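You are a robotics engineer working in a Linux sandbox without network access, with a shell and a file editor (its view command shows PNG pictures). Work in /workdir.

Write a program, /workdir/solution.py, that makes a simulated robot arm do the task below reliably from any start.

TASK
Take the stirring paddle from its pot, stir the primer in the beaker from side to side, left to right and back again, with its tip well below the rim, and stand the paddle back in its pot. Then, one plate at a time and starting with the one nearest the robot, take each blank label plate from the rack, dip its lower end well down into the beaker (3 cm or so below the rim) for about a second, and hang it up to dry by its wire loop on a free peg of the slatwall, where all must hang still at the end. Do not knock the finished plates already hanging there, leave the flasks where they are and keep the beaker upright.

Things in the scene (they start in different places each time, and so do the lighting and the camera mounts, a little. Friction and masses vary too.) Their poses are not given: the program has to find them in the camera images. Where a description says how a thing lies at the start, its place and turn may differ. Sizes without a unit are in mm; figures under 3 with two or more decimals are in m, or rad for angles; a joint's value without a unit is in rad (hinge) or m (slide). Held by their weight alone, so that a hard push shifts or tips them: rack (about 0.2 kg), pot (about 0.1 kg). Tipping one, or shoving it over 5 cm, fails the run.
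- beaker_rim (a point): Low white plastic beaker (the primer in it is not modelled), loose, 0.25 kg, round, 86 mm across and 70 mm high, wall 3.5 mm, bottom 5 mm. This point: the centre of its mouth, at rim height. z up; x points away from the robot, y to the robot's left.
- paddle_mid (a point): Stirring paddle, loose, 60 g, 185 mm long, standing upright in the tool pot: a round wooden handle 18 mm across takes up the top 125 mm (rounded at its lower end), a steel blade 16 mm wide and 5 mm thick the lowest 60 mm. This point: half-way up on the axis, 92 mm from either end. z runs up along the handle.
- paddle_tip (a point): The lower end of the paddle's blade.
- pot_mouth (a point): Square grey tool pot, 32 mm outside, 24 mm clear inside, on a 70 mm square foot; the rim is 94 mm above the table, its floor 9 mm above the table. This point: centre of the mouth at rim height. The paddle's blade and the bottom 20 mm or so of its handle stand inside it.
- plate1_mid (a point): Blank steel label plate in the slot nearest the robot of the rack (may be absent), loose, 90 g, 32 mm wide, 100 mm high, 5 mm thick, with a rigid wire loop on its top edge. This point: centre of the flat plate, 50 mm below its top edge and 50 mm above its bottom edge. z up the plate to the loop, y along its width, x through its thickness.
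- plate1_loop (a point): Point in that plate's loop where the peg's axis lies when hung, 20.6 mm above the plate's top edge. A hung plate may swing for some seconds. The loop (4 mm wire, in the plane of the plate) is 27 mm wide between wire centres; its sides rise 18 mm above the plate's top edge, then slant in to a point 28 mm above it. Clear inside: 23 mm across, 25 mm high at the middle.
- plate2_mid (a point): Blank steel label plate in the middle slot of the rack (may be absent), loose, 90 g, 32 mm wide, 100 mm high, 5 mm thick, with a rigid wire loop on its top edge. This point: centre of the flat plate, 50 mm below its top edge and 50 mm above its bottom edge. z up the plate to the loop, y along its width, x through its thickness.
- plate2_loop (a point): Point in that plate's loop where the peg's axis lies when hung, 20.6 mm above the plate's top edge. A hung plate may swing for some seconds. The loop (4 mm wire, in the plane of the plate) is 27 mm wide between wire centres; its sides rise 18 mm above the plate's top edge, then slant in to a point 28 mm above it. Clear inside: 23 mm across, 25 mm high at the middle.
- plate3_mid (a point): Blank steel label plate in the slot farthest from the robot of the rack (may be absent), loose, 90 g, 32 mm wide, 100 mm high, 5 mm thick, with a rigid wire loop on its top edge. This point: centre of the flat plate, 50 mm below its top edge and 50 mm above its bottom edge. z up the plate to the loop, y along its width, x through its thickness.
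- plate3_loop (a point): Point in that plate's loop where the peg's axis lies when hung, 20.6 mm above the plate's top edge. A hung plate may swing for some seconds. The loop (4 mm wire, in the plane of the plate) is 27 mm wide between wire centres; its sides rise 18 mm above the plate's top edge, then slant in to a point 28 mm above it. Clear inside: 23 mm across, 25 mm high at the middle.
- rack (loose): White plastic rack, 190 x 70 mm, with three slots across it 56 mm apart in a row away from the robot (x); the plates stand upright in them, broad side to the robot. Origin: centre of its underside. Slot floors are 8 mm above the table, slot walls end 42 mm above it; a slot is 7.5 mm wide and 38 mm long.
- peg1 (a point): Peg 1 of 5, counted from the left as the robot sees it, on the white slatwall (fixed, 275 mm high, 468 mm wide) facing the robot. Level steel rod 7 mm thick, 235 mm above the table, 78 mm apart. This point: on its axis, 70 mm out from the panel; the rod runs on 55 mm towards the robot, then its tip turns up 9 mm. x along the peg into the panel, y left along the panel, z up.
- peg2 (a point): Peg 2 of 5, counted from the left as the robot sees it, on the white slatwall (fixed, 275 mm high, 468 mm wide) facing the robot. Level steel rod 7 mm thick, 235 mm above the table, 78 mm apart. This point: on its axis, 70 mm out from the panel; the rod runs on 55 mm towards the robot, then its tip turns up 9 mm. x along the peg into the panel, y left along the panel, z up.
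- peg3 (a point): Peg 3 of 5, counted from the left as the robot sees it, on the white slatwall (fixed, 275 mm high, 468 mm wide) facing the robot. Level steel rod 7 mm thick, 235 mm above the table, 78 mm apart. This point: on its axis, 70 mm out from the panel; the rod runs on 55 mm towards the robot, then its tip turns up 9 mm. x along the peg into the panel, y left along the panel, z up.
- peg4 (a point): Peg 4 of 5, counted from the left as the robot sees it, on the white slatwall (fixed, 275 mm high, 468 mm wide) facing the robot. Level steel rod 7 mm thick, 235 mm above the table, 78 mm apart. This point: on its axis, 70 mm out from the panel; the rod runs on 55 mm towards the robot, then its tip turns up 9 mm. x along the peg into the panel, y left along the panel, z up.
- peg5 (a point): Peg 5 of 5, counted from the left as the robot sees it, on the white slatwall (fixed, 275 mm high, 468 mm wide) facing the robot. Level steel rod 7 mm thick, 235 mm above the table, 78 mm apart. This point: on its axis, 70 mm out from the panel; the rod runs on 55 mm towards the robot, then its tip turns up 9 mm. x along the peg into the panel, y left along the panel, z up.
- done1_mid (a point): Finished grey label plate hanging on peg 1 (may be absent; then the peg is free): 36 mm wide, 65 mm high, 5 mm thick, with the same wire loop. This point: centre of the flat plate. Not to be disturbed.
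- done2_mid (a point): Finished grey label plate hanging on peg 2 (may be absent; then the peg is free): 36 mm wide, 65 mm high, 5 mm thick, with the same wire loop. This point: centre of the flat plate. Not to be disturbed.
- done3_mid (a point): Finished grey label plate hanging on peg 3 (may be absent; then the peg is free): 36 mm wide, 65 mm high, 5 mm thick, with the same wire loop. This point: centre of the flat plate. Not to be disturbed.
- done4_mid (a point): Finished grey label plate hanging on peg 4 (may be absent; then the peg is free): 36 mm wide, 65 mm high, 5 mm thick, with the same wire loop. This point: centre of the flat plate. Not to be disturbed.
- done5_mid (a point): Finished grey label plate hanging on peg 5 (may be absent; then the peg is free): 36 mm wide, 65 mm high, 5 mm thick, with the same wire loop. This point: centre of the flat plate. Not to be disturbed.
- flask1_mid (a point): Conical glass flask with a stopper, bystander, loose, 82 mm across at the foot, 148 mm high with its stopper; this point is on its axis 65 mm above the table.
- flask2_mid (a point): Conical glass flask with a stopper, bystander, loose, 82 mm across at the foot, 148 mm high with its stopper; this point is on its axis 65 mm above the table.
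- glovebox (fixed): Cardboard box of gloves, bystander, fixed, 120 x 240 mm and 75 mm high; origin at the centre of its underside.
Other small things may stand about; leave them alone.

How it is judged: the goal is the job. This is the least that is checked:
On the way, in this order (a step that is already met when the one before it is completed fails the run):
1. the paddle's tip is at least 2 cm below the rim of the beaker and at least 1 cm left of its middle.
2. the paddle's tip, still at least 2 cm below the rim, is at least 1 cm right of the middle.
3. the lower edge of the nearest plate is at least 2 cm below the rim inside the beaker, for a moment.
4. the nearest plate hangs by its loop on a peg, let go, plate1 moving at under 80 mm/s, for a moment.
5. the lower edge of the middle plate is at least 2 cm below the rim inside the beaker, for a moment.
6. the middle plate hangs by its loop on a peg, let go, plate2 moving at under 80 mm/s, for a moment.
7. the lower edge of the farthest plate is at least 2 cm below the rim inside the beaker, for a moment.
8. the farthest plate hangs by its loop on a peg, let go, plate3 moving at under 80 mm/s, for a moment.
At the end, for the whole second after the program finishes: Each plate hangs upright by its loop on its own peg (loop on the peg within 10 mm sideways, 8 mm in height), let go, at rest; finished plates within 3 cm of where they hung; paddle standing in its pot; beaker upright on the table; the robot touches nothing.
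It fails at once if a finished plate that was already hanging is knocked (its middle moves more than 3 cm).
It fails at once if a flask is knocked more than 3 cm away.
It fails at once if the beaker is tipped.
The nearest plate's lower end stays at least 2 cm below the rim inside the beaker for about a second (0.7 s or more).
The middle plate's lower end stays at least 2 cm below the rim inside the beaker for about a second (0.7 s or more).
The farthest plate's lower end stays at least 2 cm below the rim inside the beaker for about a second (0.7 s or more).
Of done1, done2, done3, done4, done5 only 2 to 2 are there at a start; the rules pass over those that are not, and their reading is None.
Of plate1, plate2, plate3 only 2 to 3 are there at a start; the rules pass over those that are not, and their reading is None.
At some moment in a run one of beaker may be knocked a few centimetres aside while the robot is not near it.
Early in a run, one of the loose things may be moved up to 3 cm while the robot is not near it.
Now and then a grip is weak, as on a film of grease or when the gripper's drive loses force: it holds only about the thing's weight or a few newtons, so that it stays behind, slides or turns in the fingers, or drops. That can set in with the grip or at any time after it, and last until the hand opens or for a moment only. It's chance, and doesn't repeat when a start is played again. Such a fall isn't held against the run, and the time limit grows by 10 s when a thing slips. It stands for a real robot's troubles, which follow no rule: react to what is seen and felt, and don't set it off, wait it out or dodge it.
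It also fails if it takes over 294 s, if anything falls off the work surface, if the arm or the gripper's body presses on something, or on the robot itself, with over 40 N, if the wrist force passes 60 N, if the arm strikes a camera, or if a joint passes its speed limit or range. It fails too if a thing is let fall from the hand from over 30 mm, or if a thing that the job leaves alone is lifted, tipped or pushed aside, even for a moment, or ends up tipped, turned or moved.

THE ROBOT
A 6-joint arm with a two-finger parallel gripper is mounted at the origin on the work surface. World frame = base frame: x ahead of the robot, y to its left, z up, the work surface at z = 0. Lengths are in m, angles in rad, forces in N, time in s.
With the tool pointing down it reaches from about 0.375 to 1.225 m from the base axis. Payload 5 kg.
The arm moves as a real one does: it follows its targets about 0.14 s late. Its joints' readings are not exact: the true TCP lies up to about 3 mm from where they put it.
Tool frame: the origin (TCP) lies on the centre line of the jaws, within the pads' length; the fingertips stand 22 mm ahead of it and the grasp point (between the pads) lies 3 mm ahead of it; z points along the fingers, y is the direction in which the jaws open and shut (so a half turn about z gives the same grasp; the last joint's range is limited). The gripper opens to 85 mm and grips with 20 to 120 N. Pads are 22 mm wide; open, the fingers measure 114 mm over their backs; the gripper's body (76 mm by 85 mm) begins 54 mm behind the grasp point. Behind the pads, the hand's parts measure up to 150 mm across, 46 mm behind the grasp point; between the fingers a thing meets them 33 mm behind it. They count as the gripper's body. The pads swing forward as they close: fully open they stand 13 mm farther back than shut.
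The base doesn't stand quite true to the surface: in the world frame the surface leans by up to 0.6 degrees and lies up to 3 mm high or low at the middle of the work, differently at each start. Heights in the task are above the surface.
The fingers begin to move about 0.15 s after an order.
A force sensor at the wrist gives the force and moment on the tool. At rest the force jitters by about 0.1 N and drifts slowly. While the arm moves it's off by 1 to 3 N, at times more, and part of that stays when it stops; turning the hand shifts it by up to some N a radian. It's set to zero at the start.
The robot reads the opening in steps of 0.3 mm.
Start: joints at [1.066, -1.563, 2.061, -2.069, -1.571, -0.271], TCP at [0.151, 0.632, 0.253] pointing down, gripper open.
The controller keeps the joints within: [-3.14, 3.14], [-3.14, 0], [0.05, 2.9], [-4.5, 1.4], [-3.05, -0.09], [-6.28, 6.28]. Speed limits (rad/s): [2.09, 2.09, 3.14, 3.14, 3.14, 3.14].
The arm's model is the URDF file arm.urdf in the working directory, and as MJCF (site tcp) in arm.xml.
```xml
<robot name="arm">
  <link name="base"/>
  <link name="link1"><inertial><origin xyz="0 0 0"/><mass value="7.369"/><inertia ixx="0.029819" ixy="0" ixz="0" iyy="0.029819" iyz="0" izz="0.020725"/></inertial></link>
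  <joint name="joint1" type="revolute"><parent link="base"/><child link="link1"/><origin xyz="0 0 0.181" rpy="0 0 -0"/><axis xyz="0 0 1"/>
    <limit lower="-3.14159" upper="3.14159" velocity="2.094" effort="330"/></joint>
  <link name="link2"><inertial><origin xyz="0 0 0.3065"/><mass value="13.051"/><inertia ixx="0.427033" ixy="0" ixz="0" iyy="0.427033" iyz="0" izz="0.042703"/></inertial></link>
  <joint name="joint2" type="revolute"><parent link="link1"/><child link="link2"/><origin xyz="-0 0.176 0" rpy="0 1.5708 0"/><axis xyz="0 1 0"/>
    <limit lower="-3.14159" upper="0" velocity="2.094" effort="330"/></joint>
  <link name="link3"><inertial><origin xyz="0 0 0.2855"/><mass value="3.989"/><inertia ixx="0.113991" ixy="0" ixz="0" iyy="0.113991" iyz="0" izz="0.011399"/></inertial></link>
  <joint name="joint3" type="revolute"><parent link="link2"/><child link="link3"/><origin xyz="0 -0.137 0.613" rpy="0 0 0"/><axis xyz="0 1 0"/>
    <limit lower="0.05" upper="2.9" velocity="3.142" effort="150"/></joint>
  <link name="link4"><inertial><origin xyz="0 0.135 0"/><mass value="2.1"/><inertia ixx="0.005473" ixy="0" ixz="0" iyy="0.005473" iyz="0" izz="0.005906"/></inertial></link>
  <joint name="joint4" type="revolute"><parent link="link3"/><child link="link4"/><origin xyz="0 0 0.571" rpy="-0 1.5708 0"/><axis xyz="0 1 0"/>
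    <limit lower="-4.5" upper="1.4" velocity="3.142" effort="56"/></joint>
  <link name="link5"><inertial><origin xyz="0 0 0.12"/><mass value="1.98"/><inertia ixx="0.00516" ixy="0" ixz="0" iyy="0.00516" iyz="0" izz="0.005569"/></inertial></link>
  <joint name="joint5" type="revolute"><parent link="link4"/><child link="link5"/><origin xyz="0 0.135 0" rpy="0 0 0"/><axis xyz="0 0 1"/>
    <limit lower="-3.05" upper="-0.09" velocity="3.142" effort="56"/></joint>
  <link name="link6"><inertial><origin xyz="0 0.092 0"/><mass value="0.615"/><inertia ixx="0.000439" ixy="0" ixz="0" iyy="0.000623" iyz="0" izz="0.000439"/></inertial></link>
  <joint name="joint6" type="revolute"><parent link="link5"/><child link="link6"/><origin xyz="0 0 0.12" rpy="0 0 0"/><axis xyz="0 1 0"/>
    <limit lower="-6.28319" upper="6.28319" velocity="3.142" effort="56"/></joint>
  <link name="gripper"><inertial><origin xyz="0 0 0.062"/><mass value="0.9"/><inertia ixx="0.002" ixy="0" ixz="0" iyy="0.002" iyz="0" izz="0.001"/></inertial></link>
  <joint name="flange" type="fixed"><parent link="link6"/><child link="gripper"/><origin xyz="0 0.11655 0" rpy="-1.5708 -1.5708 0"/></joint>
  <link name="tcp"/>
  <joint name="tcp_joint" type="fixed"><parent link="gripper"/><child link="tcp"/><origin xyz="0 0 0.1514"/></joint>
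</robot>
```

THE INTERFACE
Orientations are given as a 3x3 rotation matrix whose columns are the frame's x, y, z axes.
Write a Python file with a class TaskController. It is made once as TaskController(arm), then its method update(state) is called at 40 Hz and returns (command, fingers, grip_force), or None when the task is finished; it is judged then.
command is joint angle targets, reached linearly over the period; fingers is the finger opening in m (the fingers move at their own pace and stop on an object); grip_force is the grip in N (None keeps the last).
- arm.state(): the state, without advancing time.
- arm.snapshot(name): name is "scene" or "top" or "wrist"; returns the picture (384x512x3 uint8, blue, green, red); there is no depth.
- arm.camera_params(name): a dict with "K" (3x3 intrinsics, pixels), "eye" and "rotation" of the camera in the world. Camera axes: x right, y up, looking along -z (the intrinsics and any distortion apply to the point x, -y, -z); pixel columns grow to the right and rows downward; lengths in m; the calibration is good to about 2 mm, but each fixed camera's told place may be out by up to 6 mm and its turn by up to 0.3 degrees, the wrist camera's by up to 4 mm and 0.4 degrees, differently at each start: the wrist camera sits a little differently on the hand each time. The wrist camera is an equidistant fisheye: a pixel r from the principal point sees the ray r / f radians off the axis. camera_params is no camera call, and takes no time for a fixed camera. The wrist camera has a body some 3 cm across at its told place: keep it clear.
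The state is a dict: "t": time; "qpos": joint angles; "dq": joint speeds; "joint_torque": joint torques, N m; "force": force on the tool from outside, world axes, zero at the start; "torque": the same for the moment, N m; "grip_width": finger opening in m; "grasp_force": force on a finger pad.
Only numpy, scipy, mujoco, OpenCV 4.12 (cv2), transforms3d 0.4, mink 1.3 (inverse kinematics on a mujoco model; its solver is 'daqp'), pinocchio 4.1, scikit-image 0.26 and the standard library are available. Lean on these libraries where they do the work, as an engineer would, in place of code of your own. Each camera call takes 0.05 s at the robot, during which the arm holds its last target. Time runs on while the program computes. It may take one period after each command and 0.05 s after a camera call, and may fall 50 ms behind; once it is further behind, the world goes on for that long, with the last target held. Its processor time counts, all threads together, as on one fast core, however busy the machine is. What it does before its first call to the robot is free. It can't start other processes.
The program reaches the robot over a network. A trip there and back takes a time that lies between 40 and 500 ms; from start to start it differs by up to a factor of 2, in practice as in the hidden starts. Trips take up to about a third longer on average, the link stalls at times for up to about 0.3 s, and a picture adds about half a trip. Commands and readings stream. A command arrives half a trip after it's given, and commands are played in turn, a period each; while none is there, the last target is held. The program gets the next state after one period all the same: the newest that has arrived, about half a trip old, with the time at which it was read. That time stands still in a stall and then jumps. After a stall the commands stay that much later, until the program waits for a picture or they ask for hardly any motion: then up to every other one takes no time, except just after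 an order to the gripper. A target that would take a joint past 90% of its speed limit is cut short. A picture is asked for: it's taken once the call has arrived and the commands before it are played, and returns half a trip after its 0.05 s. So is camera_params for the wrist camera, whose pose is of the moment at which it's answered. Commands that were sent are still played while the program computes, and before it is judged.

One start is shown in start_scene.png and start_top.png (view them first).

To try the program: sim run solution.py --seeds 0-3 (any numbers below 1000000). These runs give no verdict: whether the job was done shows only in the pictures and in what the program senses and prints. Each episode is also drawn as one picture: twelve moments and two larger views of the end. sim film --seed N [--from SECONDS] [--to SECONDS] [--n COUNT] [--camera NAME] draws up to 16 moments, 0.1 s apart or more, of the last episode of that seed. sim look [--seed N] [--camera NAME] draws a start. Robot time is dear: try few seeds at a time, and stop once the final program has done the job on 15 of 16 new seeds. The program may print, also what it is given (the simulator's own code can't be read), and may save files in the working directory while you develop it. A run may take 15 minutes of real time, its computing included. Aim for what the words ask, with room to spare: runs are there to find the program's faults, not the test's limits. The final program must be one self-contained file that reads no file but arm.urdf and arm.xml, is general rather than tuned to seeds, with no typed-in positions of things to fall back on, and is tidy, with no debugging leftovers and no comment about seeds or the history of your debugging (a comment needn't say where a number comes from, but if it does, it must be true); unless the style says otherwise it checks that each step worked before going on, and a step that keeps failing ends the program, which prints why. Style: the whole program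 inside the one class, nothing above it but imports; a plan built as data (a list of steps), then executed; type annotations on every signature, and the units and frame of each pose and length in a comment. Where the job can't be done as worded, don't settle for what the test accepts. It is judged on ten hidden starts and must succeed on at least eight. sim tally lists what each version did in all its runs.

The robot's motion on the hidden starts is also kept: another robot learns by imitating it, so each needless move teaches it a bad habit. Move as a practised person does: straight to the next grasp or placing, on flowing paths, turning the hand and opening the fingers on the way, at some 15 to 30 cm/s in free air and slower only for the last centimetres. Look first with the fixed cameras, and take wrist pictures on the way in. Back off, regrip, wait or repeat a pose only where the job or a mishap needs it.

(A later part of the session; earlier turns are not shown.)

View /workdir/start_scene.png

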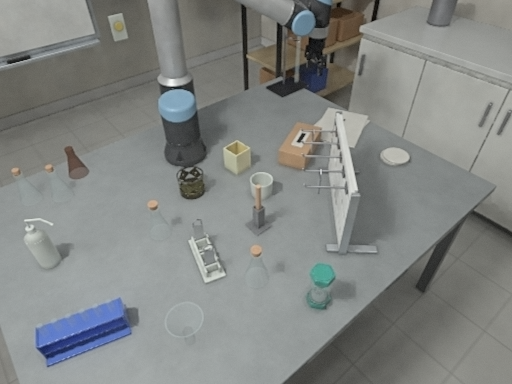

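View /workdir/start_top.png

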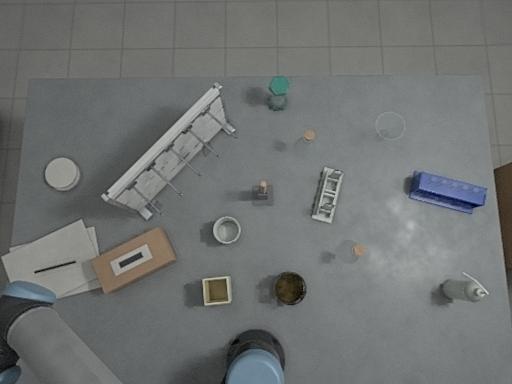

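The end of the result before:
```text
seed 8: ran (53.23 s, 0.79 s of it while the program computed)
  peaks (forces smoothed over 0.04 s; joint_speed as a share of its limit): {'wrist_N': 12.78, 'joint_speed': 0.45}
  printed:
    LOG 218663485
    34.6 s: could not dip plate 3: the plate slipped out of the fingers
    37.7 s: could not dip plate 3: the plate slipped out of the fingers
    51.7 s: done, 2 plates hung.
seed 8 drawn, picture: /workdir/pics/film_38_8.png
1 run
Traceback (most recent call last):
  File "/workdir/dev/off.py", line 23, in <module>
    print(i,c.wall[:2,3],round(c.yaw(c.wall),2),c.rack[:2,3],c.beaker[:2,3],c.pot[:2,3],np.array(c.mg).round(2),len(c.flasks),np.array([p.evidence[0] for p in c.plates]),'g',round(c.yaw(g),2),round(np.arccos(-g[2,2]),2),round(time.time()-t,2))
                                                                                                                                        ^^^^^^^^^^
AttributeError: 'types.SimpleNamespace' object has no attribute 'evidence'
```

```bash
cd /workdir; sed -i 's/np.array(\[p.evidence\[0\] for p in c.plates\]),//' dev/off.py; python dev/off.py; python dev/an.py 218663485 30 45 >/dev/null; cp pics/p.png pics/p1.png;  python dev/an.py 218663485
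```

View /workdir/pics/z.png

View /workdir/pics/p1.png

```text
0 [0.604 0.194] 0.86 [ 0.541 -0.346] [0.424 0.092] [ 0.616 -0.016] [2.21 1.44 0.6  0.19 1.97 1.15 1.13 0.84] 2 g -0.03 0.0 0.85
1 [0.622 0.203] 0.63 [ 0.58  -0.229] [ 0.466 -0.028] [ 0.577 -0.034] [1.76 1.3  0.79 0.6  2.78 0.99 1.38 1.11] 4 g -0.06 0.0 0.87
2 [0.595 0.158] 0.63 [ 0.541 -0.298] [0.448 0.044] [ 0.622 -0.178] [2.45 1.82 1.04 0.27 3.37 1.05 1.97 1.05] 4 g -0.28 0.0 0.89
3 [0.589 0.218] 0.77 [ 0.517 -0.181] [0.424 0.131] [0.538 0.008] [2.76 1.91 0.84 0.21 3.07 1.18 1.8  0.78] 2 g 0.01 0.0 0.91
4 [0.607 0.191] 0.63 [ 0.541 -0.259] [0.436 0.086] [ 0.592 -0.013] [1.96 1.4  0.96 0.4  2.97 1.13 1.54 1.  ] 2 g 0.38 0.0 0.71
5 [0.625 0.122] 0.72 [ 0.466 -0.343] [ 0.409 -0.07 ] [ 0.616 -0.148] [2.53 1.84 0.73 0.29 2.98 1.29 1.95 0.88] 3 g -0.24 0.0 0.83
6 [0.619 0.167] 0.68 [ 0.517 -0.217] [0.424 0.017] [ 0.589 -0.055] [2.64 1.83 0.96 0.22 2.44 1.04 1.77 0.97] 3 g -0.09 0.0 0.86
7 [0.634 0.212] 0.72 [ 0.529 -0.181] [0.466 0.158] [ 0.625 -0.049] [1.7  1.24 0.75 0.28 2.82 1.18 1.35 0.85] 4 g -0.08 0.0 0.88
8 [0.619 0.122] 0.81 [ 0.55  -0.238] [0.454 0.059] [ 0.625 -0.016] [1.63 1.18 0.74 0.27 2.59 1.   1.73 0.83] 3 g 0.97 0.3 0.91
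9 [0.571 0.242] 0.81 [ 0.523 -0.343] [0.421 0.125] [ 0.571 -0.079] [2.64 1.69 0.76 0.33 3.26 1.1  1.74 0.88] 4 g -0.14 0.0 0.89
10 [0.622 0.11 ] 0.68 [ 0.484 -0.331] [0.454 0.044] [ 0.598 -0.073] [1.69 1.28 0.79 0.26 2.77 0.97 1.35 0.91] 2 g 0.48 0.0 0.92
11 [0.592 0.263] 0.63 [ 0.52  -0.244] [0.424 0.035] [ 0.619 -0.034] [1.77 1.28 0.83 0.26 2.65 1.17 1.79 0.92] 4 g -0.05 0.0 0.84
12 [0.628 0.233] 0.68 [ 0.529 -0.169] [0.418 0.152] [ 0.502 -0.031] [2.65 1.74 0.78 0.4  2.9  1.26 1.82 0.86] 4 g -0.06 0.0 0.78
13 [0.607 0.134] 0.68 [ 0.553 -0.292] [0.466 0.017] [ 0.595 -0.136] [1.86 1.59 0.81 0.26 2.34 0.96 1.81 0.83] 2 g -0.22 0.0 0.74
14 [0.637 0.086] 0.86 [ 0.553 -0.385] [ 0.427 -0.031] [ 0.592 -0.172] [2.81 1.88 0.61 0.29 2.42 1.   1.81 0.8 ] 2 g -0.28 0.0 0.78
15 [0.577 0.197] 0.63 [ 0.544 -0.373] [0.445 0.101] [ 0.529 -0.136] [2.35 1.88 0.63 0.23 2.37 1.01 1.84 0.78] 2 g -0.25 0.0 0.77
16 [0.625 0.101] 0.72 [ 0.529 -0.373] [ 0.487 -0.028] [ 0.538 -0.19 ] [1.36 1.04 0.78 0.22 2.27 0.92 1.61 0.84] 4 g -0.34 0.0 0.79
17 [0.607 0.233] 0.72 [ 0.55  -0.268] [ 0.421 -0.022] [ 0.535 -0.067] [2.36 1.61 0.64 0.25 1.93 1.05 1.33 0.78] 3 g -0.12 0.0 0.81
18 [0.604 0.26 ] 0.68 [ 0.538 -0.19 ] [0.469 0.005] [ 0.592 -0.031] [2.02 1.42 0.76 0.25 2.92 1.32 1.7  0.8 ] 2 g -0.05 0.0 0.78
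19 [0.586 0.236] 0.63 [ 0.496 -0.283] [0.451 0.014] [ 0.484 -0.154] [1.73 1.4  0.9  0.24 2.5  1.23 1.82 0.95] 3 g -0.31 0.0 0.79
20 [0.616 0.263] 0.77 [ 0.559 -0.34 ] [0.505 0.05 ] [ 0.571 -0.061] [2.01 1.39 0.81 0.26 2.77 1.21 1.63 0.83] 2 g -0.11 0.0 0.76
21 [0.619 0.179] 0.63 [ 0.583 -0.289] [0.442 0.023] [ 0.616 -0.043] [2.36 1.72 0.64 0.31 1.96 1.42 1.49 0.9 ] 3 g 0.53 0.0 0.8
22 [0.571 0.23 ] 0.81 [ 0.544 -0.301] [0.421 0.077] [ 0.553 -0.013] [2.63 1.86 0.78 0.28 2.69 1.11 1.73 0.75] 3 g -0.02 0.0 0.79
23 [0.631 0.113] 0.68 [ 0.592 -0.313] [ 0.481 -0.034] [ 0.655 -0.094] [2.24 1.64 0.85 0.25 2.37 1.01 1.66 0.83] 3 g 0.86 0.3 0.72
2 0.4 survey the ta pads 0.79 [-2.1 -0.1 -1.4  0.  -0.  -0. ] [150.  630.4 254.7]
3 4.5 find the free pegs 0.34 [-1.4  1.8  0.5  0.1 -0.   0.1] [616.8 122.2 235.5]
3 4.5 find the free finished 0.32 [-1.9 -0.4 -0.3  0.   0.   2.5] [512.4 238.3 235.4]
3 4.5 find the free finished 0.42 [-32.3  -0.3   0.1   0.   -0.   -0. ] [548.3 162.8 235.7]
3 4.5 find the free finished -0.09 [-26.8  -0.1   0.4   0.   -0.   -1.3] [608.7 113.5 235.9]
3 4.5 find the free finished 0.03 [-26.5   0.2   0.4   0.   -0.   -0.5] [665.6  60.6 235.7]
3 4.5 find the free finished 0.08 [-14.1   0.2  -0.8   0.   -0.   10.1] [730.9  16.2 234.4]
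4 5.9 take the padd handle top 0.86 [ 4.1  7.   0.1  0.   0.  -0. ] [621.5  -8.6   9.1]
4 5.9 take the padd pot 0.3 [ 3.1 -2.5  0.5  0.   0.  -3. ] [624.6 -11.1   0.6]
5 9.4 stir paddle 0.41 [-0.7  0.   1.2 -0.   1.6 -0. ] [437.4  33.5 116.2]
5 9.4 stir paddle 0.42 [-0.8  0.  14.3  0.   2.6 -0. ] [435.8  31.1 116.5]
5 9.4 stir beaker 0.33 [-4.9  9.2  1.7  0.   0.   0. ] [449.1  68.2  71.7]
6 14.3 stand the pad paddle 0.51 [-0.6 -0.   0.6 -0.   0.7  0. ] [611.7 -30.  135.1]
6 14.3 stand the pad paddle 0.52 [-0.6  0.  13.7  0.   0.8  0. ] [611.6 -30.1 135.2]
6 14.3 stand the pad pot 0.23 [ 0.3  1.4 -0.   0.   0.   1.6] [624.9  -9.7   0.6]
7 18.9 look into the rack 0.66 [-0.1  4.7 -3.3  0.   0.   0.8] [ 549.7 -233.3   -3.3]
7 18.9 look into the racked 0.53 [ 0.1  0.6  0.2  0.  -0.3  0. ] [ 493.9 -235.7    4.9]
7 18.9 look into the racked 0.03 [-0.4 -3.   0.  -0.  -0.7  0. ] [ 549.5 -236.3    4.8]
7 18.9 look into the racked 0.23 [ 0.1 -1.6  0.   0.  -0.7 -0. ] [ 605.8 -231.8    4.8]
8 22.9 dip plate 1 plate 0.61 [-1.   0.   0.4  0.  -0.  -0. ] [423.5  71.7 115.9]
8 22.9 dip plate 1 plate 0.62 [-1.1  0.  13.3 -0.  -0.1 -0. ] [423.5  71.7 115.8]
8 22.9 dip plate 1 beaker 0.68 [-0.9 -2.9  3.4  0.   0.   0. ] [448.2  65.3  73.9]
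9 26.8 hang plate 1 pegs 0.57 [-3.4  2.2 -1.3 -0.1 -0.1  0.4] [612.9 121.3 234.2]
9 26.8 hang plate 1 plate 0.68 [ 0.1 -0.  -0.2 -0.  -0.  -0. ] [556.3  58.3 130.5]
9 26.8 hang plate 1 plate 0.68 [ 0.1 -0.  12.8 -0.  -0.  -0. ] [556.3  58.3 130.5]
10 29.8 hang plate 1 plate 0.59 [ 0.4  1.   0.8 -0.6  0.3  0. ] [610.6 118.3 111.1]
11 32.3 take plate 3 rack 0.75 [0.5 1.2 1.8 0.  0.  0. ] [ 550.1 -232.1   -1.4]
11 32.3 take plate 3 racked 0.39 [ 0.2 -0.4 -0.1  0.  -0.1 -0. ] [ 606.3 -229.5    6.5]
12 35.4 take plate 3 rack 0.76 [-0.4  0.3 -0.4  0.   0.  -0. ] [ 549.7 -231.9   -1.8]
12 35.4 take plate 3 racked 0.46 [ 0.4 -3.3  0.2 -0.  -0.7  0. ] [ 606.2 -232.1    6.4]
13 38.5 take plate 3 rack 0.66 [ 0.6 -2.3  0.7  0.   0.   1.1] [ 550.4 -234.2   -1.1]
13 38.5 take plate 3 racked 0.54 [ 0.3 -3.4  0.2  0.  -0.3  0. ] [ 606.8 -233.5    7.1]
14 42.8 dip plate 3 plate 0.65 [-1.9 -0.  -1.1  0.   0.  -0. ] [421.5  68.5 114.3]
14 42.8 dip plate 3 plate 0.65 [-2.1  0.  11.6 -0.  -0.1 -0. ] [421.4  68.5 114.1]
14 42.8 dip plate 3 beaker 0.81 [21.4 35.1  3.1  0.   0.   0. ] [469.6 100.3  73.7]
15 47.5 hang plate 3 pegs 0.53 [ 0.6 -0.4 -0.5 -0.2 -0.1 -0.3] [613.5 121.5 233.7]
15 47.5 hang plate 3 plate 0.68 [-0.1  0.  -0.3  0.   0.1  0. ] [667.3 -49.2 129.2]
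15 47.5 hang plate 3 plate 0.68 [-0.   0.  12.7  0.   0.1  0. ] [667.3 -49.2 129.2]
16 50.3 hang plate 3 plate 0.56 [ 1.   1.2  1.  -0.   0.3  0. ] [725.   13.2 112.2]
```

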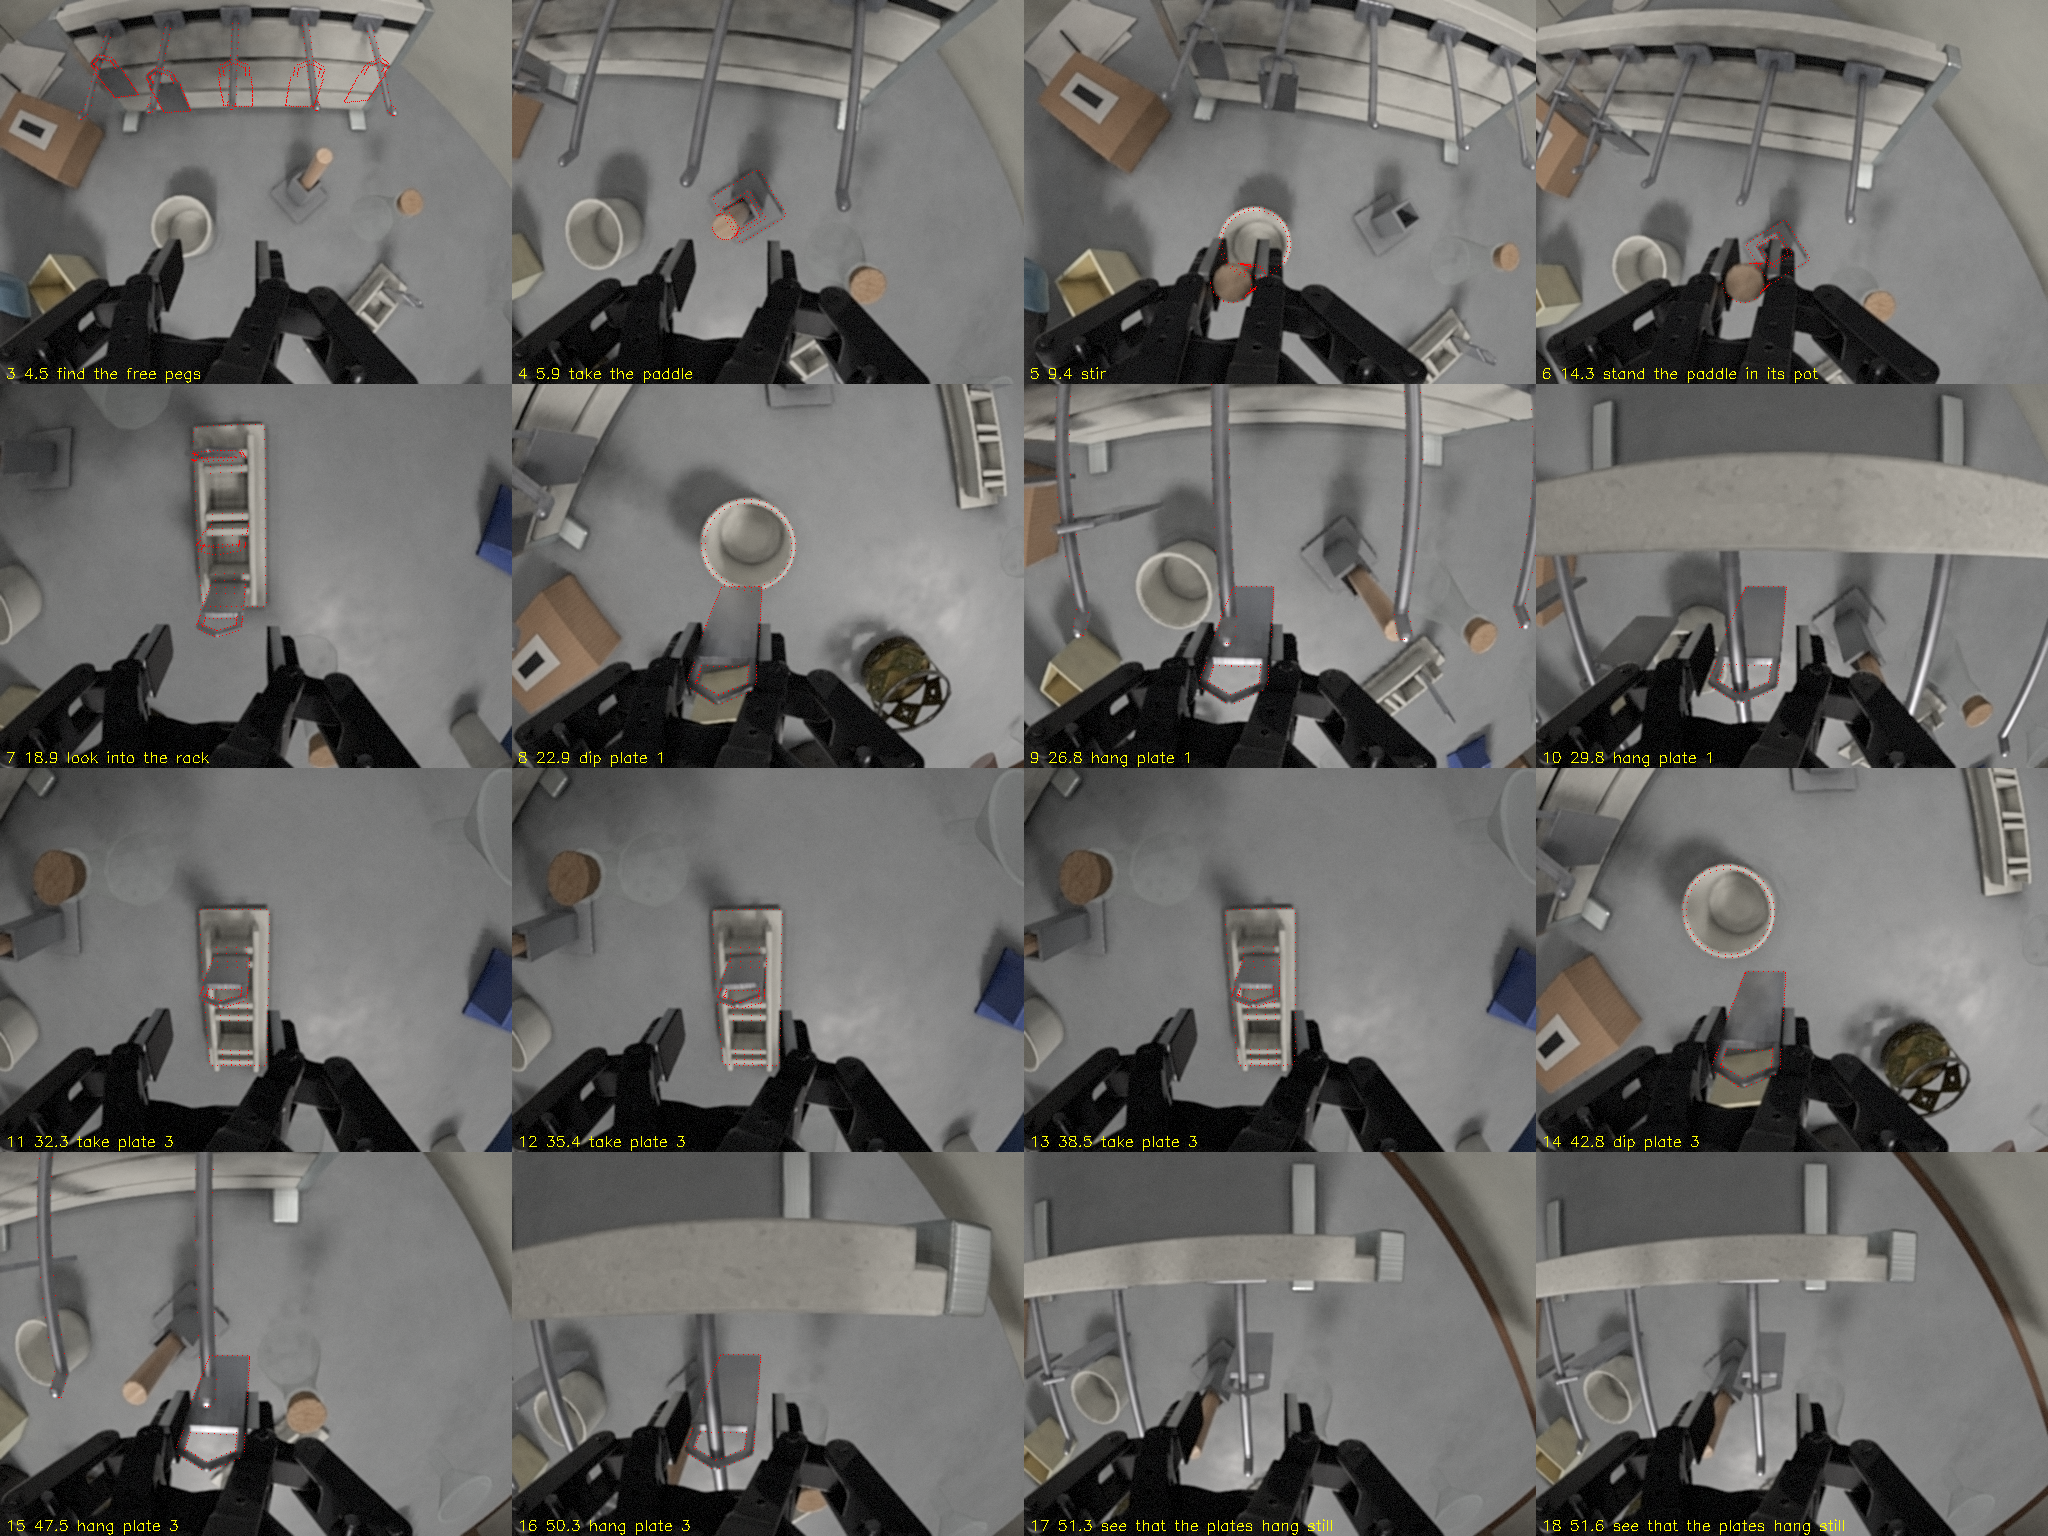

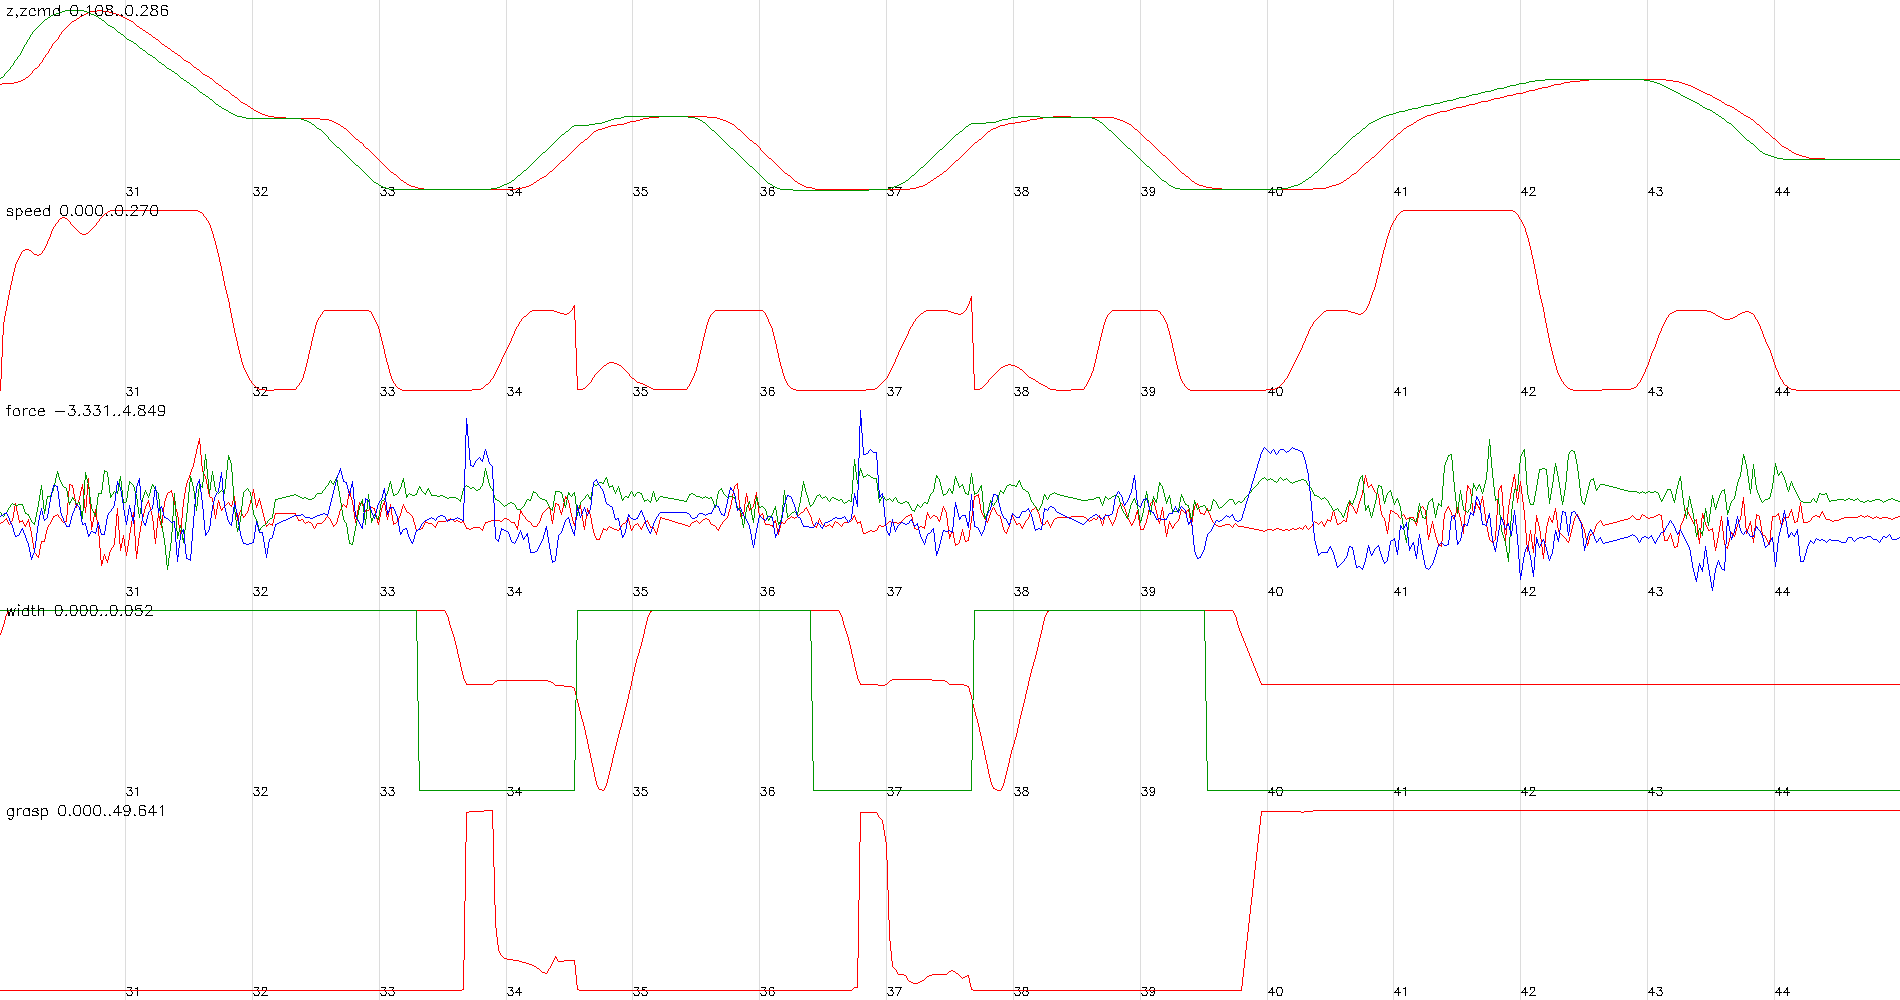

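```bash
cd /workdir/dev; python - <<'E'
from ed import Ed
e=Ed()
e.r("TRIES = 4 ","TRIES = 6 ")
e.between("        self.paddle = SimpleNamespace(","        self.hung:",'''        # Of each thing: its width in the jaws and the z at which it is gripped (own frame, m), its pose when last
        # seen at rest, where it was (world, m) if it got lost, whether it has been in the primer, and is put away.
        fresh = {"pose": None, "lost": None, "treated": False, "done": False}
        self.paddle = SimpleNamespace(name="paddle", width=0.018, grip_at=0.168, **fresh)
        self.plates = [SimpleNamespace(name="plate", width=0.032, grip_at=0.102, slot=x, absent=False, **fresh)
                       for x in self.SLOTS]
''')
e.r('''                if isinstance(failure, self.Dropped):
                    self.load = None
''','''                if isinstance(failure, self.Dropped):
                    self.load, thing.lost = None, self.apply(self.hand(), thing.held[:3, 3])
''')
e.r('''        self.see_wall(view, 0.025)
''','''        self.see_wall(view, 0.025, (-0.078, 0.0, 0.078))
''')
e.between("    def see_wall(","        self.require(score > 0.2, \"the pegs",'''    def see_wall(self, view: SimpleNamespace, reach: float, shifts: Sequence[float] = (0.0,)) -> None:
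        """Refines the wall's pose, which may be out by `reach` and by any of the shifts along its y (m)."""
        wall, score = max((self.fit(view, self.edges["pegs"], self.wall @ self.pose(y=shift), (reach, reach, 0.01, 0.01, 0.006, 2.5 * reach))
                           for shift in shifts), key=lambda fit: fit[1])
''')
e.between("    def take_paddle(","    def stir(",'''    def take_paddle(self, paddle: SimpleNamespace) -> Iterator[None]:
        if self.strayed(paddle, self.pot):
            return (yield from self.retrieve(paddle))
        self.fingers = 0.04
        grasp = self.paddle_grasp()
        yield from self.travel(self.raised(grasp @ self.pose(-0.015), 0.075))
        view = self.wrist_view()
        guess = self.placed(self.pot[:3, 3] + (0, 0, self.POT_FLOOR), self.yaw(grasp))
        stand, score = self.fit(self.wood_view(view), self.edges["handle top"], guess, (0.045, 0.045, 0.003, 0, 0, 0))
        if score < 0.5 and paddle.lost is not None:
            return (yield from self.retrieve(paddle))
        self.require(score > 0.5, "the paddle is not in sight")
        guess = self.placed(stand[:3, 3] - (0, 0, self.POT_FLOOR), 0.0)
        self.pot, _ = self.fit(view, self.edges["pot"], guess, (0.012, 0.012, 0.002, 0, 0, np.pi / 4))
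        paddle.pose = stand
        if paddle.treated:  # it slid home by itself
            paddle.done = True
            return
        grasp = self.paddle_grasp()
        paddle.pose = self.placed(stand[:3, 3], self.yaw(grasp))
        yield from self.move((self.raised(grasp, 0.04), self.NEAR), (grasp, self.NEAR), settle=False)
        yield from self.grip(paddle)
        self.way_out = [(self.raised(grasp, 0.125), self.FAST)]

''')
e.r('''        yield from self.travel(self.holding(self.placed(self.pot[:3, 3], yaw) @ self.pose(-0.02, 0, self.POT_RIM + 0.04)))''',
'''        yield from self.travel(self.holding(self.placed(self.pot[:3, 3], yaw) @ self.pose(-self.stand_off(), 0, self.POT_RIM + 0.04)))''')
e.r("        yaw = self.yaw(paddle.pose)\n","        yaw = self.yaw(self.paddle_grasp())\n")
e.r("(0.04, 0.04, 0.002, 0, 0, 0.2), samples=4000)\n        self.require(score > 0.2,","(0.04, 0.04, 0.002, 0, 0, 0.3), samples=5000)\n        self.require(score > 0.25,")
e.r("point = self.paddle.pose[:3, 3] + (0, 0, self.paddle.grip_at)","point = self.paddle.pose[:3, 3] + (0, 0, self.paddle.grip_at)")
e.between("        waiting = [plate","        grasp = self.tool(plate.pose",'''        waiting = [plate for plate in self.plates if not plate.done]
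        for plate in waiting:
            slot = self.rack @ self.pose(plate.slot, 0, self.SLOT_FLOOR)
            # A plate hides one of its slot's two white walls.
            plate.bareness = min(self.score(view, self.edges["slot wall"], slot @ self.pose(x)) for x in (-0.00675, 0.00675))
            plate.pose, _ = self.fit(view, self.edges["racked"], slot, (0.001, 0.003, 0.001, 0, 0.04, 0), samples=300)
        barest = max(waiting, key=lambda plate: plate.bareness)
        if barest.bareness > self.BARE and barest.lost is None and not any(plate.absent for plate in self.plates):
            barest.done = barest.absent = True

    def take_plate(self, plate: SimpleNamespace) -> Iterator[None]:
        if self.strayed(plate, self.rack @ self.pose(plate.slot)):
            return (yield from self.retrieve(plate))
        if self.rack_seen_from is not self.target:
            yield from self.inspect_rack(plate.slot)
        if plate.absent:
            return
        if plate.lost is not None and plate.bareness > self.BARE:
            return (yield from self.retrieve(plate))
''')
e.r("(grasp, self.NEAR))\n        yield from self.grip(plate)","(grasp, self.NEAR), settle=False)\n        yield from self.grip(plate)")
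e.r("    DEPTH = 0.035","    BARE = 0.6  # edge score above which a slot's walls count as uncovered\n    DEPTH = 0.035")
e.between("        touched = yield from self.move((at(-0.004, -0.007)","    # ------------------------------------------------------- parts",'''        touched = yield from self.move((at(-0.004, -0.007), self.TOUCH), limit=2.0)
        if not touched:  # a weak grip lets the plate come to rest unfelt
            self.see_load(self.wrist_view())
            if abs((self.hand() - at(-0.004, 0))[2, 3]) > 0.004:
                self.way_out = [(at(-0.056, 0.009), self.SLOW), (at(-0.066, 0.014), self.SLOW), (at(front, 0.015), self.SLOW)]
                raise self.StepFailed("the loop did not come to rest on the peg")
        resting, clear = self.hand() @ plate.held, at(-0.1, 0.075)
        yield from self.release(0.045)
        plate.pose, score = self.fit(self.wrist_view(), self.edges["plate"], resting, (0.005, 0.004, 0.005, 0.08, 0.15, 0.1), self.LOOP)
        lifted = self.raised(self.target, 0.065)
        self.way_out = [(lifted, self.FAST), (self.raised(clear, (lifted - clear)[2, 3]), self.FAST)]
        if score < 0.25:
            raise self.Dropped("the plate does not hang on the peg")
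        self.free.remove(peg)
        self.last_hung, plate.done = plate, True

    def finish(self) -> Iterator[None]:
        """Lifts the hand clear and watches the last plate until it has stopped swinging."""
        self.way_out = self.way_out[:1]
        if self.way_out:
            yield from self.move()
        ends = []  # of the plate's lower edge, picture by picture, world, m
        for _ in range(60):
            pose, _ = self.fit(self.wrist_view(), self.edges["plate"], self.last_hung.pose, (0, 0, 0, 0.15, 0.15, 0.2), self.LOOP, 300)
            ends.append(pose[:3, 3])
            if len(ends) >= 3 and np.ptp(ends[-3:], axis=0).max() < 0.001:
                return
            yield from self.wait(0.05)
        raise self.StepFailed("the last plate is still swinging")

    # -------------------------------------------------------- dropped things

    @staticmethod
    def strayed(thing: SimpleNamespace, home: np.ndarray) -> bool:
        """Whether the thing was lost too far from its place for it to have stayed in or slid back into it."""
        return thing.lost is not None and np.linalg.norm(thing.lost[:2] - home[:2, 3]) > 0.025

    def retrieve(self, thing: SimpleNamespace) -> Iterator[None]:
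        """Finds a dropped thing and grips it end on; if it lies too flat for that, leans it in the beaker first."""
        self.fingers = thing.width + 0.018
        for _ in range(3):
            yield from self.search(thing)
            grasp, _ = self.rescue_grasp(thing)
            yield from self.travel(self.raised(grasp, 0.2), settle=False)
            yield from self.move((self.raised(grasp, 0.075), self.NEAR))
            thing.pose, score = self.fit_fallen(self.wrist_view(), thing, thing.pose)
            self.way_out = [(self.raised(grasp, 0.2), self.FAST)]
            self.require(score > 0.25, f"the {thing.name} is not where it seemed to lie")
            grasp, end_on = self.rescue_grasp(thing)
            if thing.pose[:3, 1] @ grasp[:3, 1] > 0:  # its x must point to the camera's side
                thing.pose = thing.pose @ self.pose(rz=np.pi)
            self.way_out = []
            yield from self.move((self.raised(grasp, 0.04), self.NEAR), (self.raised(grasp, 0.009), self.SLOW), settle=False)
            flat = thing.pose[2, 2] < 0.3
            if (yield from self.move((self.raised(grasp, -0.007 if flat else 0.0), self.TOUCH), limit=3.0)):
                yield from self.move((self.raised(self.target, 0.002), self.SLOW))  # the pads swing forward as they close
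            yield from self.grip(thing)
            self.way_out = [(self.raised(self.target, 0.11 if end_on else 0.2), self.NEAR)]
            if end_on:
                return
            yield from self.lean_in_beaker(thing)
        raise self.StepFailed(f"the {thing.name} does not stay upright enough in the beaker")

    def search(self, thing: SimpleNamespace) -> Iterator[None]:
        """Looks down round the place of the loss for the thing, lying on the table or leaning in the beaker."""
        outward = np.arctan2(thing.lost[1], thing.lost[0])
        for dx, dy in ((0, 0), (0.1, 0), (0, 0.17), (0, -0.17), (-0.1, 0), (0.2, 0)):
            radius = max(np.hypot(*thing.lost[:2]) + dx - 0.04, 0.36)
            above = self.pose(rz=outward) @ self.pose(radius, dy, 0.3)
            self.way_out = self.way_out or [(self.raised(self.target, max(0.28 - self.target[2, 3], 0)), self.FAST)]
            yield from self.travel(self.tool(above))
            view = self.wrist_view()
            beaker, score = self.fit(view, self.edges["beaker"], self.beaker, (0.05, 0.05, 0, 0, 0, 0), samples=3000)
            if score > 0.35:
                self.beaker = beaker
            source = self.wood_view(view) if thing is self.paddle else view
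            leaning = np.array([self.leaning(thing, azimuth, lean) for azimuth in np.arange(0, 2 * np.pi, 0.1)
                                for lean in np.arange(0.15, 0.88, 0.06)])
            guesses = [guess for poses in (leaning, self.lying(thing, self.apply(above, np.array((0.04, 0, 0)))))
                       for guess in self.likeliest(source, self.edges[f"fallen {thing.name}"], poses)]
            thing.pose, score = max((self.fit_fallen(view, thing, guess) for guess in guesses), key=lambda fit: fit[1])
            if score > (0.6 if thing is self.paddle else 0.36):
                if thing is self.paddle and thing.pose[2, 2] < 0.3:  # the handle looks the same from both ends
                    ends = (thing.pose, thing.pose @ self.pose(z=0.245, rx=np.pi))
                    thing.pose = max(ends, key=lambda pose: max(self.score(view, self.edges["blade"] * np.r_[1, half, np.ones(8)], pose)
                                                                for half in (0.4, 0.7, 1.0)))
                thing.lost = thing.pose[:3, 3]
                return
        raise self.StepFailed(f"the dropped {thing.name} is nowhere in sight")

    def leaning(self, thing: SimpleNamespace, azimuth: float, lean: float) -> np.ndarray:
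        """The thing standing in the beaker and resting on its rim, leaning (rad) towards an azimuth, x upwards."""
        touch = 0.0395 - 0.009 / np.cos(lean) if thing is self.paddle else 0.036 - 0.0025 / np.cos(lean)  # from the middle, m
        return self.beaker @ self.pose(rz=azimuth) @ self.pose(touch - 0.064 * np.tan(lean), 0, -0.064, ry=lean) @ self.pose(rz=np.pi)

    def lying(self, thing: SimpleNamespace, centre: np.ndarray) -> np.ndarray:
        """Poses of the thing flat on the free table, x upwards, all round a point (world, m)."""
        steps = np.arange(-0.17, 0.17, 0.005)
        spots = np.array([(x, y, 0) for x in steps for y in steps]) + (*centre[:2], self.pot[2, 3])
        on_rack = (abs(self.apply(np.linalg.inv(self.rack), spots)[:, :2]) < (0.105, 0.045)).all(axis=1)
        spots = spots[~on_rack & (np.linalg.norm(spots[:, :2] - self.beaker[:2, 3], axis=1) > 0.05)]
        height, middle = (0.009, 0.122) if thing is self.paddle else (0.0025, 0.065)
        turned = np.array([self.pose(z=height, rz=yaw) @ self.pose(ry=-np.pi / 2) @ self.pose(z=-middle) for yaw in np.arange(0, 2 * np.pi, 0.1)])
        poses = np.repeat(turned[None], len(spots), axis=0)
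        poses[..., :3, 3] += spots[:, None]
        return poses.reshape(-1, 4, 4)

    def likeliest(self, view: SimpleNamespace, edges: np.ndarray, poses: np.ndarray) -> list[np.ndarray]:
        """Of many poses of a model, the few distinct ones that best match the picture's edges."""
        edges, scores = edges[::len(edges) // 25], []
        for batch in np.array_split(poses, len(poses) // 5000 + 1):
            axes = batch[:, :3, :3].transpose(0, 2, 1)
            points = edges[:, :3] @ axes + batch[:, None, :3, 3]
            pixels = self.project(view, points)
            along = self.project(view, points + 0.001 * edges[:, 3:6] @ axes) - pixels
            doubled = 2 * np.arctan2(along[..., 1], along[..., 0])
            found = cv2.remap(view.fields[0], np.float32(pixels), None, cv2.INTER_LINEAR)
            scores.append(-(found[..., 0] * np.cos(doubled) + found[..., 1] * np.sin(doubled)).mean(axis=1))
        scores, best = np.concatenate(scores), []
        for _ in range(8):
            best.append(poses[scores.argmax()])
            scores[np.linalg.norm((poses - best[-1])[:, :3, 3] + 0.04 * (poses - best[-1])[:, :3, 2], axis=1) < 0.012] = -np.inf
        return best

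    def fit_fallen(self, view: SimpleNamespace, thing: SimpleNamespace, guess: np.ndarray) -> tuple[np.ndarray, float]:
        if guess[2, 0] < 0:
            guess = guess @ self.pose(rz=np.pi)
        source, twist = (self.wood_view(view), 0.0) if thing is self.paddle else (view, 0.25)
        reach = (0.002, 0.008, 0.01, 0.12, 0.02, 0) if guess[2, 2] < 0.3 else (0.004, 0.008, 0.005, 0.15, 0.08, twist)
        return self.fit(source, self.edges[f"fallen {thing.name}"], guess, reach, 0.08)

    def rescue_grasp(self, thing: SimpleNamespace) -> tuple[np.ndarray, bool]:
        """The best TCP pose on a fallen thing, and whether that is the usual end-on grip."""
        flat = thing.pose[2, 2] < 0.3
        floor = self.pot[2, 3] + (0.0 if flat else self.BEAKER_RIM + 0.002)  # the fingertips stay above this, m
        if thing is self.paddle:
            places = (0.168, 0.15, 0.125)
        else:
            places = (0.085, 0.07) if flat else (0.102, 0.11)
        options = []
        for flip, side in ((0.0, -1), (np.pi, 1)):  # `side` tilts the hand towards the vertical
            for tilt in (0.0, 0.4, 0.8, 1.05, 1.22):
                for place in places:
                    grasp = self.tool(thing.pose @ self.pose(z=place, rz=flip), side * tilt * np.sign(thing.pose[2, 0]))
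                    slant = np.arccos(-grasp[2, 2])
                    tips = self.apply(grasp, np.array([(x, 0, 0.022) for x in (-0.011, 0.011)]))[:, 2].min()
                    back = max(floor - tips, 0) / max(np.cos(slant), 0.1)
                    if slant < 0.8 and back < (0.03 if flat else 0.02):
                        grasp = grasp @ self.pose(z=-back)
                        end_on = tilt == 0 and place == thing.grip_at and back < 0.008
                        room = self.crowding([self.raised(grasp, z) for z in np.arange(0, 0.21, 0.04)], thing.width + 0.018, thing)
                        options.append((room + slant + 0.5 * tilt + (0 if end_on else 3), grasp, end_on))
        cost, grasp, end_on = min(options, key=lambda option: option[0], default=(np.inf, None, False))
        self.require(cost < 25, f"there is no room for the hand where the {thing.name} lies")
        return grasp, end_on

    def lean_in_beaker(self, thing: SimpleNamespace) -> Iterator[None]:
        """Stands the load in the beaker, leaning a little, where there is room both to let go and to grip it anew."""
        def cost(pose: np.ndarray) -> float:
            regrips = [self.tool(pose @ self.pose(z=thing.grip_at, rz=flip)) for flip in (0, np.pi)]
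            hand = self.holding(pose)
            return (5 * np.arccos(-hand[2, 2]) + self.crowding([self.raised(hand, z) for z in (0, 0.05, 0.1)], thing.width, thing)
                    + min(self.crowding([regrip], thing.width + 0.018, thing) for regrip in regrips))

        pose = min((self.leaning(thing, azimuth, 0.36) @ self.pose(rz=flip) for azimuth in np.arange(0, 2 * np.pi, 0.2)
                    for flip in (0, np.pi)), key=cost)
        hand = self.holding(pose)
        yield from self.travel(self.raised(hand, 0.19), settle=False)
        yield from self.move((self.raised(hand, 0.07), self.NEAR), (self.raised(hand, 0.014), self.SLOW), settle=False)
        yield from self.move((self.raised(hand, 0.001), self.TOUCH), limit=2.0)
        yield from self.release(thing.width + 0.018)
        thing.lost = pose[:3, 3]

''')
e.r("        self.hung: dict[int, np.ndarray] = {}  # peg index -> pose of the plate put there\n","")
e.r("done, {len(self.hung)} plates hung.","done, {sum(not plate.absent for plate in self.plates)} plates hung.")
e.r("        for short in (0.025, 0.09):  # the load hides what is under and behind it\n            yield from self.travel(self.holding(rim() @ self.pose(-short, 0, 0.02 + short)))",
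"        for extra in (0.0, 0.06):  # a beaker knocked towards the robot hides behind the load\n            yield from self.travel(self.holding(rim() @ self.pose(-self.stand_off() - extra, 0, 0.045 + extra)))")
e.r("reach = 0.05 + short","reach = 0.075 + extra")
e.r("    def paddle_grasp(",'''    def stand_off(self) -> float:
        """How far short of a target (m) the load must stay for the camera to see past it and the fingers."""
        return 0.022 + 0.09 * abs(self.load.held[0, 2])

    def paddle_grasp(''')
e.r("def travel(self, goal: np.ndarray)","def travel(self, goal: np.ndarray, settle: bool = True)")
e.r("(goal, self.FAST))\n","(goal, self.FAST), settle=settle)\n")
e.r('''        return 100 * max(0.025 - room''','''        backwards = poses[0][:2, 0] @ poses[0][:2, 3] < 0  # the camera faces the base: the last joint could wind up
        return 1000 * backwards + 100 * max(0.025 - room''')
e.r("((0, 0, -0.23), (0.05, 0.05, 0.08))","((0, 0, -0.18), (0.045, 0.045, 0.04)), ((0, 0, -0.27), (0.07, 0.07, 0.06))")
e.r('''            "beaker": [''','''            "fallen plate": [loop(100), line([(2.5, -16, 100), (2.5, -16, 0), (2.5, 16, 0), (2.5, 16, 100), (2.5, -16, 100)], 3)],
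            "fallen paddle": [line([(0, s * 9, 70), (0, s * 9, 183)], 4, bright=(0, -s, 0)) for s in sides]
                             + [line([(0, -5, z), (0, 5, z)], 1.5, bright=(0, 0, inward)) for z, inward in ((60, 1), (186, -1))],
            "blade": [line([(0, -8, 55), (0, -8, 0), (0, 8, 0), (0, 8, 55)], 3)],
            "beaker": [''')
e.r("            self.way_out = [(at(-0.055, 0.012), self.SLOW)] if self.apply(np.linalg.inv(at(0, 0)), self.target[:3, 3])[0] > -0.05 else []\n            self.way_out += [(at(front, 0.018), self.SLOW)]\n",
"""            along = (self.target - at(0, 0))[:3, 3] @ self.wall[:3, 0]
            self.way_out = [leg for leg, x in zip(back_out, (-0.056, -0.066, -np.inf)) if x < along]
""")
e.r("self.way_out = [(at(-0.056, 0.009), self.SLOW), (at(-0.066, 0.014), self.SLOW), (at(front, 0.015), self.SLOW)]","self.way_out = back_out")
e.r("        entry = [(at(front, 0.09)","        back_out = [(at(x, z), self.SLOW) for x, z in ((-0.056, 0.009), (-0.066, 0.014), (front, 0.015))]\n        entry = [(at(front, 0.09)")
e.save()
E
cd ..; cat > dev/inject.py <<'E'

_B2=TaskController
class TaskController(_B2):
    """Opens the fingers once, at a chosen moment, to provoke a drop."""
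    CASES=__CASES__
    def __init__(s,arm):
        super().__init__(arm);import os
        k=0
        while True:
            try: os.close(os.open('/workdir/data/case_%d'%k,os.O_CREAT|os.O_EXCL));break
            except FileExistsError: k+=1
        s.case=s.CASES[k%len(s.CASES)];s.tk=0;s.op=0;print('CASE',s.case)
    def update(s,st):
        r=super().update(st)
        if r is None: return r
        if s.cur.startswith(s.case[0]) and s.load is not None: s.tk+=1
        if s.tk==int(s.case[1]*40) and s.op==0: s.op=1
        if 1<=s.op<=8: s.op+=1;return r[0],s.load.width+.012 if s.load else r[1],r[2]
        if s.op and s.load is None and s.cur[:4]=='take' and s.case[0][:3] in('sti','sta') and s.paddle.done: s.program=iter(())
        if s.op and any(p.done and not p.absent for p in s.plates) and s.case[0][:3] in('dip','han') and s.state['t']>s.L['steps'][-1][0]+.8: s.program=iter(())
        if s.case[0][:3] in('sti','sta') and s.cur.startswith('look') and s.state['t']>s.L['steps'][-1][0]+.8: s.program=iter(())
        return r
E
cat > dev/inj.sh <<'E'
rm -f /workdir/data/case_*; sed "s/__CASES__/$2/" /workdir/dev/inject.py > /tmp/inj.py; sh /workdir/dev/go.sh $1 /tmp/inj.py
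E
sh dev/inj.sh 10-13 "[('dip',1.3),('dip',3.4),('stir',3.0),('hang',0.9)]"
```

```text
seed 10: stopped at 14.76 s: the force at the wrist passed 60 N (14.76 s, 0.63 s of it while the program computed)
  peaks (forces smoothed over 0.04 s; joint_speed as a share of its limit): {'wrist_N': 60.57, 'joint_speed': 0.47}
  printed:
    LOG 219050558
    CASE ('stir', 3.0)
seed 11: ran (31.67 s, 0.66 s of it while the program computed)
  peaks (forces smoothed over 0.04 s; joint_speed as a share of its limit): {'wrist_N': 6.5, 'joint_speed': 0.45}
  printed:
    LOG 219050555
    CASE ('dip', 3.4)
seed 12: ran (52.11 s, 9.58 s of it while the program computed)
  peaks (forces smoothed over 0.04 s; joint_speed as a share of its limit): {'wrist_N': 4.92, 'joint_speed': 0.52}
  printed:
    LOG 219050550
    CASE ('dip', 1.3)
    21.6 s: could not dip plate 1: the plate slipped out of the fingers
    23.0 s: could not take plate 1: there is no room for the hand where the plate lies
    25.3 s: could not take plate 1: there is no room for the hand where the plate lies
    36.7 s: could not take plate 1: the fingers closed to 0 mm
    39.1 s: could not take plate 1: there is no room for the hand where the plate lies
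    46.1 s: could not take plate 1: the plate is not where it seemed to lie
    48.6 s: could not take plate 1: there is no room for the hand where the plate lies
    Stopping: the step 'take plate 1' failed 6 times.
seed 13: ran (40.89 s, 10.84 s of it while the program computed)
  peaks (forces smoothed over 0.04 s; joint_speed as a share of its limit): {'wrist_N': 4.37, 'joint_speed': 0.41}
  printed:
    LOG 219050556
    CASE ('hang', 0.9)
    25.7 s: could not hang plate 1: the plate slipped out of the fingers
    27.1 s: could not take plate 1: there is no room for the hand where the plate lies
    29.5 s: could not take plate 1: there is no room for the hand where the plate lies
    31.4 s: could not take plate 1: there is no room for the hand where the plate lies
    33.2 s: could not take plate 1: there is no room for the hand where the plate lies
    35.4 s: could not take plate 1: there is no room for the hand where the plate lies
    37.4 s: could not take plate 1: there is no room for the hand where the plate lies
    Stopping: the step 'take plate 1' failed 6 times.
seed 10 drawn, picture: /workdir/pics/film_42_10.png
seed 11 drawn, picture: /workdir/pics/film_42_11.png
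seed 12 drawn, picture: /workdir/pics/film_42_12.png
seed 13 drawn, picture: /workdir/pics/film_42_13.png
4 run
```

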